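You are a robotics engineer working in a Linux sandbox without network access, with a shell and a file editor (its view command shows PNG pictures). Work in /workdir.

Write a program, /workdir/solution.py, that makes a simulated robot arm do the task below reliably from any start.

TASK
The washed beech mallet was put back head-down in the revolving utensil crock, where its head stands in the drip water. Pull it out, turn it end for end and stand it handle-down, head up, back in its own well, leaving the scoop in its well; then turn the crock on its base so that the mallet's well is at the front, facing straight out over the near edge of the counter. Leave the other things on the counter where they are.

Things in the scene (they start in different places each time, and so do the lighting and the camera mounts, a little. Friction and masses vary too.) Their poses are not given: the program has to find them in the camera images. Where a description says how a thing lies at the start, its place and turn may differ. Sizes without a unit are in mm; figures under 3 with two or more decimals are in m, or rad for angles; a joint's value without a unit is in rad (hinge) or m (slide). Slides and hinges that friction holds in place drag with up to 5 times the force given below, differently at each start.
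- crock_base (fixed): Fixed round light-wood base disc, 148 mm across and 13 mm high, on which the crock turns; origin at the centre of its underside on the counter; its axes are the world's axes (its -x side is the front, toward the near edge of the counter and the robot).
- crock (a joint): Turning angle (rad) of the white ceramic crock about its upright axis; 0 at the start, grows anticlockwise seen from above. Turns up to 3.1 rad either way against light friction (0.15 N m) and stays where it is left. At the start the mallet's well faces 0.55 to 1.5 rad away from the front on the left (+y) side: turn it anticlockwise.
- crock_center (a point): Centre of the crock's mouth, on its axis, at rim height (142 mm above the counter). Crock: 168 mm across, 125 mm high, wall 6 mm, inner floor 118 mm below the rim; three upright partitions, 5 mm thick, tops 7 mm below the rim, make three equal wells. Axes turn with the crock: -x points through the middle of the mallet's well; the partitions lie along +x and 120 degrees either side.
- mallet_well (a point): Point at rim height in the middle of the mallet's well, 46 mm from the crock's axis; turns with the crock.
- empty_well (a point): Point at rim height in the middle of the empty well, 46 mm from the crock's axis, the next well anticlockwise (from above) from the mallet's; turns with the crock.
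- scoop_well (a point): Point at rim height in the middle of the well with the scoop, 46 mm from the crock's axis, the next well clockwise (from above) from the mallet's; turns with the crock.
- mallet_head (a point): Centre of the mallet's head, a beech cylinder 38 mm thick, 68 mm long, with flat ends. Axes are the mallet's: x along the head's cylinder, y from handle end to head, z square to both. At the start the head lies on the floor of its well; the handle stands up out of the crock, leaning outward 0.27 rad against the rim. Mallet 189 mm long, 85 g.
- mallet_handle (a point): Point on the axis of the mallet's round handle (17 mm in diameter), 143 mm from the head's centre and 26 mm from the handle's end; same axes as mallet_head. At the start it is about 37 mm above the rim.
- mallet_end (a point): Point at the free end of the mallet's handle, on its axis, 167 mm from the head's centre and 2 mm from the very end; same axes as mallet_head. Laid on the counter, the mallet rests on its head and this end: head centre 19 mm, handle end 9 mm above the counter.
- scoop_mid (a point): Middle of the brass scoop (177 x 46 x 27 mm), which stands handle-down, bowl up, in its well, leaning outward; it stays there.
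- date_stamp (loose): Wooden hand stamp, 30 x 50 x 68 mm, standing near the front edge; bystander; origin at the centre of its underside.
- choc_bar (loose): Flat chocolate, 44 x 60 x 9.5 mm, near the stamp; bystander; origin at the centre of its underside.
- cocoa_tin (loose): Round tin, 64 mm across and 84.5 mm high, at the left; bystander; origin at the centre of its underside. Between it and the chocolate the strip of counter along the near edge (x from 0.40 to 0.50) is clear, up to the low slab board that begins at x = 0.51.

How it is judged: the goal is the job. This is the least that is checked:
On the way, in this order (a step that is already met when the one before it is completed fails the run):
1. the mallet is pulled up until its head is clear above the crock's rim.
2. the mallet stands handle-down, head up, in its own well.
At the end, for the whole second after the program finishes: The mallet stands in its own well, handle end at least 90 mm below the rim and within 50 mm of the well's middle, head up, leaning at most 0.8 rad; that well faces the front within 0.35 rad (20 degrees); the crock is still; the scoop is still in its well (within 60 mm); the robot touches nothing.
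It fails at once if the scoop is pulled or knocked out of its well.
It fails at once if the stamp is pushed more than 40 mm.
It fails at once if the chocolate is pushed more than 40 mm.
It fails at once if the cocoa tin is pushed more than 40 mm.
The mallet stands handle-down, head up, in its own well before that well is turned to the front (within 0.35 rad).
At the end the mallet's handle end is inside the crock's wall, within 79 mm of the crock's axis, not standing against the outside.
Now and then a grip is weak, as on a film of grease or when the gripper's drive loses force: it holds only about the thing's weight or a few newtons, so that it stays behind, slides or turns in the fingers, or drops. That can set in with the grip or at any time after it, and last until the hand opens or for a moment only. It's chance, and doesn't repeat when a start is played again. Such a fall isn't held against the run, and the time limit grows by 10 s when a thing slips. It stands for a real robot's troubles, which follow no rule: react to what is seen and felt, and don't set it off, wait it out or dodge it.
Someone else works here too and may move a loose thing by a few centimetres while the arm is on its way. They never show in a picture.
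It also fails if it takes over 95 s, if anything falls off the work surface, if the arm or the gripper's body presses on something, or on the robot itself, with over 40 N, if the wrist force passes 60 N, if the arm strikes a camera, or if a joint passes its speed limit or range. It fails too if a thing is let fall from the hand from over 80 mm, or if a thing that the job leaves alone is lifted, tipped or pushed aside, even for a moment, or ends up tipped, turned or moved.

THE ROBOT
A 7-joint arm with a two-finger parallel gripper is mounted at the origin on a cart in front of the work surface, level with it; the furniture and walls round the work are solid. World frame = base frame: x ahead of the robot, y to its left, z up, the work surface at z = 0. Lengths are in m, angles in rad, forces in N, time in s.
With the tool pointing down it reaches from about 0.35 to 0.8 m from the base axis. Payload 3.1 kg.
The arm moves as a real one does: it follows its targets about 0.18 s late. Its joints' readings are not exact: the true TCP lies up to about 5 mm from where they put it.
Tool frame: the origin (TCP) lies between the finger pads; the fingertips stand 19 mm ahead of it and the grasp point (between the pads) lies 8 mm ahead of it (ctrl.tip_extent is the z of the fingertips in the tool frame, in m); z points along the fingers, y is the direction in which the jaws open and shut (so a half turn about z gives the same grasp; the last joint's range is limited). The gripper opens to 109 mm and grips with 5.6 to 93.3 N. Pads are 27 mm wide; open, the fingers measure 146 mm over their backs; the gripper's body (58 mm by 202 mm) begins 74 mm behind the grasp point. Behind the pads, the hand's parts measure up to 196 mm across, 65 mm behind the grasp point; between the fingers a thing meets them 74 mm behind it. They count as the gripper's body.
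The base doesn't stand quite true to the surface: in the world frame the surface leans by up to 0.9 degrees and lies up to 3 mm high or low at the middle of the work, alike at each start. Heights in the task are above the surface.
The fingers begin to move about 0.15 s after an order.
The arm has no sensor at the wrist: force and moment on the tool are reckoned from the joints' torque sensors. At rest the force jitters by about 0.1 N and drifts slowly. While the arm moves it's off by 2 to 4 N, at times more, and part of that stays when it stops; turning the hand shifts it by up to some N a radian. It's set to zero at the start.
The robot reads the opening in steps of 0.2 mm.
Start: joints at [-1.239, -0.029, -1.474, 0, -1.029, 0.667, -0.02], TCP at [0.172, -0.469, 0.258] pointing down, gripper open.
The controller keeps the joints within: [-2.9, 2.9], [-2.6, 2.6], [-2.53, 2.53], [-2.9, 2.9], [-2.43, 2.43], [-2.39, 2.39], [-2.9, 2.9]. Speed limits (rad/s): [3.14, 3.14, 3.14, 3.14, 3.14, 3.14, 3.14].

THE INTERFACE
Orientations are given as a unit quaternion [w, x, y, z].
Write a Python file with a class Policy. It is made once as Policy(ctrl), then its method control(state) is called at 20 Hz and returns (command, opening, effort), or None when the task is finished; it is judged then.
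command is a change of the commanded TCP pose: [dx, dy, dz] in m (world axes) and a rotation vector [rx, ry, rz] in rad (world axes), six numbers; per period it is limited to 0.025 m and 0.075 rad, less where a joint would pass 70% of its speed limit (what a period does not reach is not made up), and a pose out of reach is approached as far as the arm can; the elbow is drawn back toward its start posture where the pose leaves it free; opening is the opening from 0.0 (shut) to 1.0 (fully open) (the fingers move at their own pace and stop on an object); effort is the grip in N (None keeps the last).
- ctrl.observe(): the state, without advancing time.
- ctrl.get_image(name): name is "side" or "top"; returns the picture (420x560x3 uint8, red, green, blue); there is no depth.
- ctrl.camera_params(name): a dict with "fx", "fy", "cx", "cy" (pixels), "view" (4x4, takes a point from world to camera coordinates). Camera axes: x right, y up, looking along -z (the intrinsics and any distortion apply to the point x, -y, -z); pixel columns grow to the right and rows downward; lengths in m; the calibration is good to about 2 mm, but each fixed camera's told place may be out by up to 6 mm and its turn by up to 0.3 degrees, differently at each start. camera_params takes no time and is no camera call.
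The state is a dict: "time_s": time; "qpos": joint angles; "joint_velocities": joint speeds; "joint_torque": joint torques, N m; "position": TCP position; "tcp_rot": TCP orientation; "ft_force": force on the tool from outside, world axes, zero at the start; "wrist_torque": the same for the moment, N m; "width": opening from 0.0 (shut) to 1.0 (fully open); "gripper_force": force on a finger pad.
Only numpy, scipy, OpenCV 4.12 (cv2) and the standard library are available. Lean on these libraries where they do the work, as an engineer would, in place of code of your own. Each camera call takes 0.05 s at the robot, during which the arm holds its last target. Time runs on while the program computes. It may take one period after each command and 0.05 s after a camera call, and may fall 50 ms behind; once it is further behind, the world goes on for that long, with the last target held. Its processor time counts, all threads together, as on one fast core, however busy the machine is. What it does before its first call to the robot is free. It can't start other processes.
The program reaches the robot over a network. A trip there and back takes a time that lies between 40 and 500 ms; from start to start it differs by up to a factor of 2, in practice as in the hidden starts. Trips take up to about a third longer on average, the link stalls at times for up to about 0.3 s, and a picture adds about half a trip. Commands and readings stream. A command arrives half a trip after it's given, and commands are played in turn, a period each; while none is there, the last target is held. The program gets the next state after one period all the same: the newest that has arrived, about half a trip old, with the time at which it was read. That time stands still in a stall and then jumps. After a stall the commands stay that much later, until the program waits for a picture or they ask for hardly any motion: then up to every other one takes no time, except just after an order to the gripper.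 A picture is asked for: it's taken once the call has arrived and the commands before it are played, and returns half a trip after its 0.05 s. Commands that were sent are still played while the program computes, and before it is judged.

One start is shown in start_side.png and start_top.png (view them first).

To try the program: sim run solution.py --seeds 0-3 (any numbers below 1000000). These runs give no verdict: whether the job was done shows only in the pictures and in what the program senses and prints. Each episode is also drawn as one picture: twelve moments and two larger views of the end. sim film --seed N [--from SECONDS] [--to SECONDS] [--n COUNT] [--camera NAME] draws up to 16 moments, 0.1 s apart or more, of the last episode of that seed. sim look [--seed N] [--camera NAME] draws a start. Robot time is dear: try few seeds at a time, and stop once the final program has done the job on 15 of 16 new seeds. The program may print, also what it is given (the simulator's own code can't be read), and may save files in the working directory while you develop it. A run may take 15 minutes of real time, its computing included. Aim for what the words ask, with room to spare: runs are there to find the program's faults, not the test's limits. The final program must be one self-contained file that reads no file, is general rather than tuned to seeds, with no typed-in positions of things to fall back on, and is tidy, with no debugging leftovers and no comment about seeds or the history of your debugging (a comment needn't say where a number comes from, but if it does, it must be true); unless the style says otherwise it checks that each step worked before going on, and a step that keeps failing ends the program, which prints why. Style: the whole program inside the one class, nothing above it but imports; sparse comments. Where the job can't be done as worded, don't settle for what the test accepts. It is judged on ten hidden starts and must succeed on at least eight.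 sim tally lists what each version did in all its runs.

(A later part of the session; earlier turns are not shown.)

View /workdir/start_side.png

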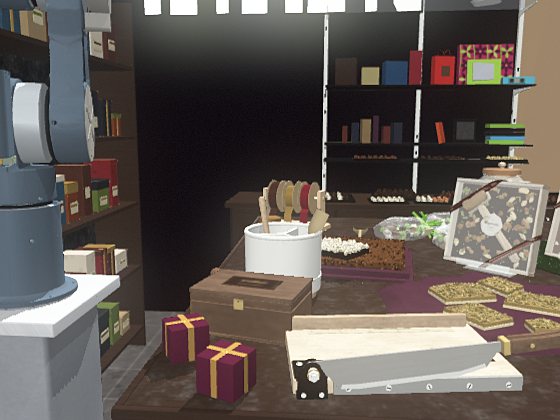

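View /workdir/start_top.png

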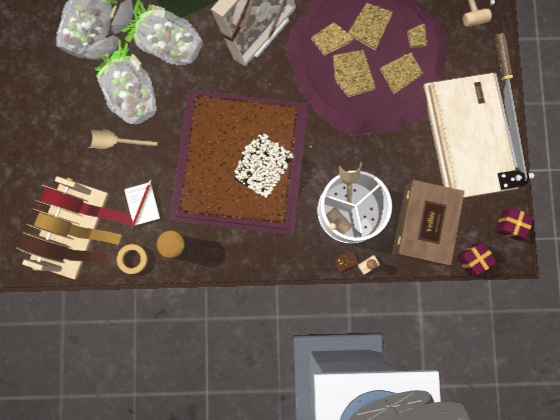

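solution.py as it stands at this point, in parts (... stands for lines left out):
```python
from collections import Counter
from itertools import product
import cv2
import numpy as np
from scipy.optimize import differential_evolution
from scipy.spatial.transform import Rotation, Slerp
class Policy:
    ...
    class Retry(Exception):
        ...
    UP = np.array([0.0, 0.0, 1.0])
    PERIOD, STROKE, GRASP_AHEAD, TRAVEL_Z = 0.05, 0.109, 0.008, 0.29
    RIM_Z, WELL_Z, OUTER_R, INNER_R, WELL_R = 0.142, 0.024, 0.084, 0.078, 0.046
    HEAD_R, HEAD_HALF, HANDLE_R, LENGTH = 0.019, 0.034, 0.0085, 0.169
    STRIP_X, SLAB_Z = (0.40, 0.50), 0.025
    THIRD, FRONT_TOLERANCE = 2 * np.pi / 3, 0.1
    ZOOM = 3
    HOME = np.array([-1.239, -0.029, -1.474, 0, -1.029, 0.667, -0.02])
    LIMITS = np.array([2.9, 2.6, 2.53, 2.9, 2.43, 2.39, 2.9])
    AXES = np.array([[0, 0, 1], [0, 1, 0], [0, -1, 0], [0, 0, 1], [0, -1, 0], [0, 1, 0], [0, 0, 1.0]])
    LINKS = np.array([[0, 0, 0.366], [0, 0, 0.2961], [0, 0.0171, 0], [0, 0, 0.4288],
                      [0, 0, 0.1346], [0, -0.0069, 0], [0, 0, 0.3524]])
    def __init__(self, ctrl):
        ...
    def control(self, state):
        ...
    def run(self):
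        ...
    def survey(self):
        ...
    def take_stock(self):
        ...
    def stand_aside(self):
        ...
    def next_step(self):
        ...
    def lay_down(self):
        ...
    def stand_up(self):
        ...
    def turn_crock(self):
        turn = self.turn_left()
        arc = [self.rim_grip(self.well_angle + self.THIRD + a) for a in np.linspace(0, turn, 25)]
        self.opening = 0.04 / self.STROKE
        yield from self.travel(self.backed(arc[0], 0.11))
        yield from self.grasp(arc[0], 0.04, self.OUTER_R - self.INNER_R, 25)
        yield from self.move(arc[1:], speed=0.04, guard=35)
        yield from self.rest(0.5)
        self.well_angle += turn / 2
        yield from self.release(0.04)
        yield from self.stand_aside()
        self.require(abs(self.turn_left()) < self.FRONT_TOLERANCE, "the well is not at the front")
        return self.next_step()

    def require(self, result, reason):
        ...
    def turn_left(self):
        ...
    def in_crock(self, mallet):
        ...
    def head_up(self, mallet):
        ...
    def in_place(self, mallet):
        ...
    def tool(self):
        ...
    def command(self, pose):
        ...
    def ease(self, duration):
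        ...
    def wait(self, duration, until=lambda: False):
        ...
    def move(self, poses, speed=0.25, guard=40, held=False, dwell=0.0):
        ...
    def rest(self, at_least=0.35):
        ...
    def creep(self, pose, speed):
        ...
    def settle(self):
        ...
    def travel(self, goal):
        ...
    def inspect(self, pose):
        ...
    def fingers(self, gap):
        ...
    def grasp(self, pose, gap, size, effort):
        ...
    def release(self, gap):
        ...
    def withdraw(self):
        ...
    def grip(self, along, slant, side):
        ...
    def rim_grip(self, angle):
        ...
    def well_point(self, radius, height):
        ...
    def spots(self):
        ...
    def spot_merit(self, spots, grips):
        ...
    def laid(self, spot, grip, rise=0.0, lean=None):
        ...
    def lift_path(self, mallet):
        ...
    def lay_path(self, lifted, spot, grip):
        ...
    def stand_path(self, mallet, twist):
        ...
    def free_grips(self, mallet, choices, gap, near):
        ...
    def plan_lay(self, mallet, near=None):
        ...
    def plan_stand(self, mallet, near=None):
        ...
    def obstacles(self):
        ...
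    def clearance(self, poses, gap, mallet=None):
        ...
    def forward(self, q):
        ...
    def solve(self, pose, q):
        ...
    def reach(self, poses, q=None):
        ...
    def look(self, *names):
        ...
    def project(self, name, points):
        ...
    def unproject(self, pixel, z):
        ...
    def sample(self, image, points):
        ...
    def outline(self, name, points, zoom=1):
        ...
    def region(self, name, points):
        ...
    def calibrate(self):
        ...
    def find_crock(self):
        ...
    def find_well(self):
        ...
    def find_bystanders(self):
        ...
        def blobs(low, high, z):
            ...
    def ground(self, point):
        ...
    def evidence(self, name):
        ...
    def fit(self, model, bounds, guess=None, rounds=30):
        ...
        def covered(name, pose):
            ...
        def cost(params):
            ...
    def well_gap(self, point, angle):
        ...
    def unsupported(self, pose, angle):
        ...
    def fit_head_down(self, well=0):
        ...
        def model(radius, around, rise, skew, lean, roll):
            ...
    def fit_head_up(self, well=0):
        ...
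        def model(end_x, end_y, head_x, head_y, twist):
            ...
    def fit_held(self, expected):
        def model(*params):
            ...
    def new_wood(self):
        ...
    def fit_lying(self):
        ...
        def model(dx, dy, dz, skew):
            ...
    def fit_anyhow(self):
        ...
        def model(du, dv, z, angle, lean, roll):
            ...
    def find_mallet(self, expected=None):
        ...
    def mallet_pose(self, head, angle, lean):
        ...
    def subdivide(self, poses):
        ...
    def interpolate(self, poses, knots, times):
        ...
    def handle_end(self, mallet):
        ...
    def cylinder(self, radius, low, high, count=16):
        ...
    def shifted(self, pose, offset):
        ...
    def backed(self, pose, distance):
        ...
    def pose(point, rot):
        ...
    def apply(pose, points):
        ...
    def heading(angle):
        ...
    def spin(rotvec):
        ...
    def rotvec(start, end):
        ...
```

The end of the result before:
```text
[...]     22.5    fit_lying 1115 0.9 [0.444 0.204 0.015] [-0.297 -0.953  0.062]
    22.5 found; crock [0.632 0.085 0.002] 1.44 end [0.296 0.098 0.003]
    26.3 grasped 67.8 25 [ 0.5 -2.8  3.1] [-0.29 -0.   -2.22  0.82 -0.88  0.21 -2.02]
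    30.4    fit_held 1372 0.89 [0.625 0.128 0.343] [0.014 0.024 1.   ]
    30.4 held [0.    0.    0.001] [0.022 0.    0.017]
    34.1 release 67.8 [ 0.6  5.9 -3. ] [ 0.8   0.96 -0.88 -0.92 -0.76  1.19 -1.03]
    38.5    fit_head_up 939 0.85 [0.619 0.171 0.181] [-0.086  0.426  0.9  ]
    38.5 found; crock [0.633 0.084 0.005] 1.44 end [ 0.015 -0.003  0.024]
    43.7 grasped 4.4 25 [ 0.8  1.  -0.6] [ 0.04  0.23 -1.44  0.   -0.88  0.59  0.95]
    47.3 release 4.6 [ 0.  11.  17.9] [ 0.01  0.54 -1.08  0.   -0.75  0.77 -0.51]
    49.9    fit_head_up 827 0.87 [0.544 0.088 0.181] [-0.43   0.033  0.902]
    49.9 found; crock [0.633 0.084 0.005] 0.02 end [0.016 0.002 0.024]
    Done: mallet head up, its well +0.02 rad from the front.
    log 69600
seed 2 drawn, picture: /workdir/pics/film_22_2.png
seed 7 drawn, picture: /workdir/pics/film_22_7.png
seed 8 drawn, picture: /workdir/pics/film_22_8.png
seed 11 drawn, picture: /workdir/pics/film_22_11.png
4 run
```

```bash
cd /workdir; sed -i 's/self.OUTER_R - self.INNER_R, 25)/self.OUTER_R - self.INNER_R, 20)/' solution.py
cat > inj.sh <<'E'
# seed grasp# delay
cat > inj_tail.py <<F
D=Policy
class Policy(D):
    n=0;t0=1e9
    def grasp(s,*a):
        yield from super().grasp(*a); s.n+=1
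        if s.n==$2: s.t0=s.state['time_s']+$3
    def control(s,st):
        r=super().control(st)
        if r is not None and s.t0<st['time_s']<s.t0+.35: r=(r[0],[0,.25,.72][$2],r[2])
        return r
F
python3 mkdbg.py inj_tail.py; cp dbg.py drop_test.py; sim run drop_test.py --seeds $1 | grep -v ' cal '
E
bash inj.sh 5 1 2.6; bash inj.sh 6 2 1.5; bash inj.sh 9 2 3.0
```

```text
seed 5: ran (55.8 s, 4.55 s of it while the program computed)
  peaks (forces smoothed over 0.04 s; joint_speed as a share of its limit): {'wrist_N': 7.81, 'joint_speed': 0.44}
  printed:
    0.0    fit_head_down 278 0.68 [0.63  0.102 0.052] [ 0.108 -0.239 -0.965]
    0.0 found; crock [0.651 0.064 0.009] 1.11 end [ 0.088 -0.     0.206]
    6.0    fit_head_down 265 0.6 [0.635 0.102 0.047] [ 0.109 -0.261 -0.959]
    6.0    fit_head_down 265 0.6 [0.635 0.102 0.047] [ 0.109 -0.261 -0.959]
    6.0    fit_head_down -178 0.36 [0.629 0.048 0.047] [ 0.037 -0.074 -0.997]
    6.0    fit_head_up 232 0.37 [0.619 0.13  0.196] [-0.084  0.039  0.996]
    6.0    fit_head_up -154 -0.52 [0.572 0.079 0.185] [-0.162  0.334  0.929]
    6.0    fit_lying 170 0.37 [0.64  0.099 0.023] [-0.861  0.505  0.062]
    6.0    fit_anyhow 212 0.62 [0.635 0.101 0.039] [ 0.102 -0.191 -0.976]
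    6.0 found; crock [0.653 0.066 0.004] 1.11 end [ 0.088 -0.003  0.205]
    11.8 grasped 16.3 35 [  4.6 -10.1  -3.9] [-0.23  0.81 -0.88  0.66 -0.76  1.16 -2.13]
    15.2 s: lay_down failed: the mallet slipped from the fingers.
    15.7 release 0.4 [ 1.1 -9.8 -1.7] [ 0.23 -0.15 -1.77  0.36 -0.95  0.44 -1.24]
    20.8    fit_head_down -168 -0.76 [0.611 0.106 0.047] [ 0.066 -0.122 -0.99 ]
    20.8    fit_head_down -236 -0.22 [0.629 0.048 0.047] [ 0.002 -0.105 -0.994]
    20.8    fit_head_up -141 -0.51 [0.577 0.11  0.188] [-0.278  0.177  0.944]
    20.8    fit_head_up -223 -0.4 [0.629 0.077 0.187] [-0.077  0.325  0.943]
    20.8    fit_lying 704 0.78 [0.492 0.205 0.021] [-0.245 -0.969  0.035]
    20.8    fit_anyhow 658 0.79 [0.492 0.205 0.023] [-0.244 -0.968  0.066]
    20.8 found; crock [0.653 0.066 0.004] 1.11 end [ 0.325 -0.028  0.011]
    27.2    fit_lying 741 0.81 [0.493 0.203 0.022] [-0.236 -0.971  0.035]
    27.2 found; crock [0.654 0.064 0.004] 1.11 end [ 0.325 -0.027  0.012]
    31.1 grasped 69.7 25 [ -0.6 -11.1  -4.4] [-0.27  0.18 -2.02  0.83 -0.85  0.29 -2.05]
    35.2    fit_held 1141 0.82 [0.633 0.102 0.343] [-0.016  0.015  1.   ]
    35.2 held [ 0.002 -0.002 -0.001] [ 0.01  0.   -0.02]
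    39.0 release 69.7 [ 1.5  0.2 -1.3] [ 0.66  1.12 -0.6  -0.83 -0.6   1.53 -0.77]
    43.0    fit_head_up 794 0.84 [0.619 0.144 0.181] [-0.154  0.39   0.908]
    43.0 found; crock [0.654 0.064 0.004] 1.11 end [0.017 0.002 0.024]
    47.9 grasped 4.4 20 [ 2.1  4.8 -1.8] [-0.02  0.34 -1.32  0.   -0.82  0.65  0.56]
    50.8 release 4.4 [-1.3 -3.9  5.5] [-0.03  0.61 -1.   -0.   -0.72  0.81 -0.55]
    53.9    fit_head_up 943 0.9 [0.568 0.071 0.181] [-0.413  0.074  0.908]
    53.9 found; crock [0.654 0.064 0.004] 0.01 end [0.017 0.005 0.024]
    Done: mallet head up, its well +0.01 rad from the front.
    log 75524
seed 5 drawn, picture: /workdir/pics/film_23_5.png
1 run
seed 6: ran (76.32 s, 15.58 s of it while the program computed)
  peaks (forces smoothed over 0.04 s; joint_speed as a share of its limit): {'wrist_N': 5.03, 'joint_speed': 0.43}
  printed:
    0.0    fit_head_down 375 0.87 [0.582 0.067 0.049] [ 0.178 -0.207 -0.962]
    0.0 found; crock [0.61  0.035 0.006] 0.85 end [ 0.089 -0.001  0.206]
    6.4    fit_head_down 335 0.78 [0.581 0.07  0.048] [ 0.187 -0.211 -0.959]
    6.4 found; crock [0.608 0.039 0.005] 0.85 end [0.089 0.    0.205]
    10.6 grasped 16.3 35 [-5.2 -6.6 -0.3] [-0.21  0.83 -0.84  0.52 -0.78  1.32 -2.38]
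    18.3 release 16.3 [-6.8 -8.6  2.4] [ 0.89  0.75 -1.1  -0.28 -0.77  0.87 -0.65]
    22.7    fit_lying 927 0.91 [0.443 0.222 0.018] [ 0.001 -0.998  0.062]
    22.7 found; crock [0.612 0.039 0.005] 0.85 end [ 0.376 -0.105  0.003]
    26.6 grasped 67.6 25 [-6.8 -8.1 -0.5] [ 0.05  0.07 -1.94  0.45 -0.86  0.29 -1.71]
    29.1 s: stand_up failed: the mallet slipped from the fingers.
    29.5 release 0.4 [-6.5 -9.1  3.9] [ 0.91  0.71 -0.9  -0.85 -0.96  1.37 -1.  ]
    33.9    fit_head_down -196 -0.79 [0.571 0.08  0.048] [ 0.058 -0.108 -0.992]
    33.9    fit_head_down -185 -0.76 [0.593 0.015 0.048] [ 0.006 -0.112 -0.994]
    33.9    fit_head_up -151 -0.58 [0.591 0.119 0.193] [-0.143  0.199  0.969]
    33.9    fit_head_up -241 -0.68 [0.554 0.036 0.188] [-0.183  0.284  0.941]
    33.9    fit_lying 668 0.91 [0.432 0.124 0.024] [-0.047 -0.997  0.062]
    33.9    fit_anyhow 608 0.91 [0.432 0.124 0.025] [-0.048 -0.995  0.086]
    33.9 found; crock [0.612 0.039 0.005] 0.85 end [ 0.304 -0.038  0.008]
    39.6    fit_lying 87 0.21 [0.714 0.041 0.022] [0.989 0.135 0.062]
    39.6    fit_head_down -133 -0.66 [0.568 0.077 0.047] [ 0.062 -0.116 -0.991]
    39.6    fit_head_down -199 -0.77 [0.593 0.016 0.047] [ 0.002 -0.113 -0.994]
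    39.6    fit_head_up -114 -0.54 [0.533 0.067 0.191] [-0.214  0.153  0.965]
    39.6    fit_head_up -153 -0.75 [0.525 0.028 0.184] [-0.322  0.197  0.926]
    39.6    fit_lying 87 0.21 [0.714 0.041 0.022] [0.989 0.135 0.062]
    39.6    fit_anyhow 68 0.48 [0.706 0.042 0.044] [0.959 0.157 0.236]
    39.6 s: lay_down failed: the mallet is not seen.
    46.7    fit_head_down -201 -0.68 [0.576 0.085 0.047] [ 0.112 -0.062 -0.992]
    46.7    fit_head_down -202 -0.76 [0.593 0.015 0.047] [ 0.007 -0.111 -0.994]
    46.7    fit_head_up -153 -0.58 [0.591 0.118 0.191] [-0.15   0.198  0.969]
    46.7    fit_head_up -250 -0.68 [0.553 0.036 0.187] [-0.17   0.283  0.944]
    46.7    fit_lying 668 0.91 [0.432 0.123 0.023] [-0.045 -0.997  0.062]
    46.7    fit_anyhow 608 0.91 [0.432 0.124 0.025] [-0.03  -0.986 -0.167]
    46.7 found; crock [0.612 0.039 0.004] 0.85 end [ 0.304 -0.038  0.009]
    52.7    fit_lying 87 0.2 [0.713 0.042 0.023] [0.986 0.155 0.062]
    52.7    fit_head_down -135 -0.6 [0.574 0.083 0.047] [ 0.119 -0.064 -0.991]
    52.7    fit_head_down -204 -0.77 [0.594 0.015 0.047] [ 0.006 -0.117 -0.993]
    52.7    fit_head_up -122 -0.55 [0.533 0.067 0.191] [-0.215  0.152  0.965]
    52.7    fit_head_up -155 -0.74 [0.526 0.028 0.185] [-0.312  0.2    0.929]
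    52.7    fit_lying 87 0.2 [0.713 0.042 0.023] [0.986 0.155 0.062]
    52.7    fit_anyhow 67 0.45 [0.707 0.042 0.049] [0.951 0.156 0.266]
    52.7 s: lay_down failed: the mallet is not seen.
    59.9    fit_head_down -204 -0.46 [0.572 0.081 0.047] [ 0.122 -0.055 -0.991]
    59.9    fit_head_down -205 -0.76 [0.593 0.015 0.047] [ 0.004 -0.117 -0.993]
    59.9    fit_head_up -154 -0.58 [0.591 0.119 0.192] [-0.137  0.205  0.969]
    59.9    fit_head_up -252 -0.73 [0.554 0.037 0.185] [-0.203  0.304  0.931]
    59.9    fit_lying 665 0.91 [0.432 0.124 0.023] [-0.045 -0.997  0.062]
    59.9    fit_anyhow 605 0.91 [0.432 0.123 0.024] [-0.032 -0.989 -0.142]
    59.9 found; crock [0.612 0.039 0.004] 0.85 end [ 0.304 -0.038  0.008]
    65.0    fit_lying 87 0.2 [0.713 0.04  0.024] [0.987 0.145 0.062]
    65.0    fit_head_down -125 -0.72 [0.57  0.079 0.049] [ 0.057 -0.111 -0.992]
    65.0    fit_head_down -185 -0.75 [0.593 0.015 0.049] [ 0.005 -0.117 -0.993]
    65.0    fit_head_up -134 -0.57 [0.535 0.088 0.187] [-0.332  0.134  0.934]
    65.0    fit_head_up -151 -0.76 [0.526 0.028 0.186] [-0.322  0.196  0.926]
    65.0    fit_lying 87 0.2 [0.713 0.04  0.024] [0.987 0.145 0.062]
    65.0    fit_anyhow 25 0.29 [0.705 0.033 0.027] [ 0.117 -0.28  -0.953]
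    65.0 s: lay_down failed: the mallet is not seen.
    72.5    fit_head_down -188 -0.68 [0.569 0.077 0.049] [ 0.054 -0.117 -0.992]
    72.5    fit_head_down -189 -0.72 [0.593 0.015 0.049] [ 0.011 -0.107 -0.994]
    72.5    fit_head_up -152 -0.57 [0.591 0.118 0.193] [-0.148  0.196  0.969]
    72.5    fit_head_up -245 -0.68 [0.551 0.035 0.189] [-0.158  0.291  0.943]
    72.5    fit_lying 666 0.91 [0.432 0.123 0.025] [-0.046 -0.997  0.062]
    72.5    fit_anyhow 605 0.91 [0.432 0.123 0.026] [-0.042 -0.993  0.109]
    72.5 found; crock [0.612 0.039 0.006] 0.85 end [ 0.304 -0.038  0.009]
    Giving up: lay_down keeps failing: the mallet is not seen.
    log 27952
seed 6 drawn, picture: /workdir/pics/film_24_6.png
1 run
seed 9: ran (52.63 s, 9.78 s of it while the program computed)
  peaks (forces smoothed over 0.04 s; joint_speed as a share of its limit): {'wrist_N': 5.7, 'joint_speed': 0.44}
  printed:
    0.0    fit_head_down 352 0.73 [0.6   0.077 0.048] [ 0.273 -0.123 -0.954]
    0.0 found; crock [0.635 0.054 0.005] 0.68 end [0.09  0.017 0.204]
    6.7    fit_head_down 470 0.79 [0.595 0.079 0.049] [ 0.214 -0.169 -0.962]
    6.7 found; crock [0.628 0.053 0.006] 0.68 end [0.089 0.001 0.206]
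    11.4 grasped 16.3 35 [-6.6 -1.3  1.1] [-0.1   0.77 -0.83  0.36 -0.78  1.28 -2.48]
    19.3 release 16.3 [-5.   2.5 -3.7] [ 0.8   1.11 -0.66 -0.3  -0.66  1.29 -0.5 ]
    24.9    fit_lying 970 0.91 [0.44  0.202 0.018] [-0.302 -0.951  0.062]
    24.9 found; crock [0.629 0.052 0.003] 0.68 end [ 0.302 -0.154  0.005]
    28.8 grasped 67.8 25 [-6.   2.4  0.8] [-0.3  -0.03 -2.23  0.82 -0.89  0.21 -2.01]
    32.9    fit_held -79 -0.43 [0.597 0.092 0.319] [0.036 0.021 0.999]
    32.9 s: stand_up failed: the mallet is not seen in the hand.
    33.7 release 0.4 [-5.2  2.1 -4.3] [ 0.51  0.82 -0.58 -0.69 -0.71  1.55 -1.06]
    38.0    fit_head_down -191 -0.59 [0.598 0.101 0.049] [ 0.036 -0.111 -0.993]
    38.0    fit_head_down -175 -0.71 [0.615 0.026 0.05 ] [ 0.013 -0.116 -0.993]
    38.0    fit_head_up -131 -0.5 [0.614 0.116 0.199] [-0.052 -0.032  0.998]
    38.0    fit_head_up -251 -0.64 [0.574 0.042 0.188] [-0.205  0.297  0.933]
    38.0    fit_lying 634 0.89 [ 0.449 -0.029  0.025] [-0.226 -0.972  0.062]
    38.0    fit_anyhow 295 0.86 [ 0.448 -0.028  0.028] [-0.039 -0.176 -0.984]
    38.0 found; crock [0.629 0.052 0.006] 0.68 end [0.163 0.024 0.009]
    38.0 s: lay_down failed: no clear way to take the handle.
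    41.6    fit_head_down -191 -0.59 [0.598 0.101 0.049] [ 0.036 -0.111 -0.993]
    41.6    fit_head_down -172 -0.69 [0.614 0.026 0.049] [ 0.007 -0.116 -0.993]
    41.6    fit_head_up -139 -0.47 [0.597 0.13  0.193] [-0.164  0.198  0.966]
    41.6    fit_head_up -251 -0.66 [0.574 0.041 0.188] [-0.202  0.292  0.935]
    41.6    fit_lying 631 0.89 [ 0.45  -0.029  0.024] [-0.223 -0.973  0.062]
    41.6    fit_anyhow 278 0.86 [ 0.449 -0.027  0.033] [ 0.152 -0.173 -0.973]
    41.6 found; crock [0.629 0.052 0.006] 0.68 end [0.162 0.025 0.008]
    41.6 s: lay_down failed: no clear way to take the handle.
    45.1    fit_head_down -191 -0.59 [0.598 0.101 0.049] [ 0.036 -0.111 -0.993]
    45.1    fit_head_down -172 -0.66 [0.614 0.026 0.049] [ 0.007 -0.116 -0.993]
    45.1    fit_head_up -133 -0.52 [0.615 0.117 0.199] [-0.069 -0.025  0.997]
    45.1    fit_head_up -250 -0.64 [0.574 0.042 0.188] [-0.196  0.296  0.935]
    45.1    fit_lying 640 0.89 [ 0.45  -0.029  0.025] [-0.222 -0.973  0.062]
    45.1    fit_anyhow 236 0.63 [ 0.45  -0.001  0.101] [ 0.218 -0.116 -0.969]
    45.1 found; crock [0.629 0.052 0.006] 0.68 end [0.162 0.024 0.008]
    45.1 s: lay_down failed: no clear way to take the handle.
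    48.8    fit_head_down -191 -0.59 [0.598 0.101 0.049] [ 0.036 -0.111 -0.993]
    48.8    fit_head_down -174 -0.73 [0.614 0.025 0.049] [ 0.013 -0.126 -0.992]
    48.8    fit_head_up -133 -0.52 [0.615 0.118 0.199] [-0.072 -0.023  0.997]
    48.8    fit_head_up -251 -0.64 [0.575 0.042 0.188] [-0.186  0.308  0.933]
    48.8    fit_lying 635 0.89 [ 0.449 -0.029  0.025] [-0.225 -0.972  0.062]
    48.8    fit_anyhow 574 0.89 [ 0.45  -0.028  0.027] [-0.215 -0.977  0.014]
    48.8 found; crock [0.629 0.052 0.006] 0.68 end [0.163 0.024 0.008]
    Giving up: lay_down keeps failing: no clear way to take the handle.
    log 55328
seed 9 drawn, picture: /workdir/pics/film_25_9.png
1 run
```

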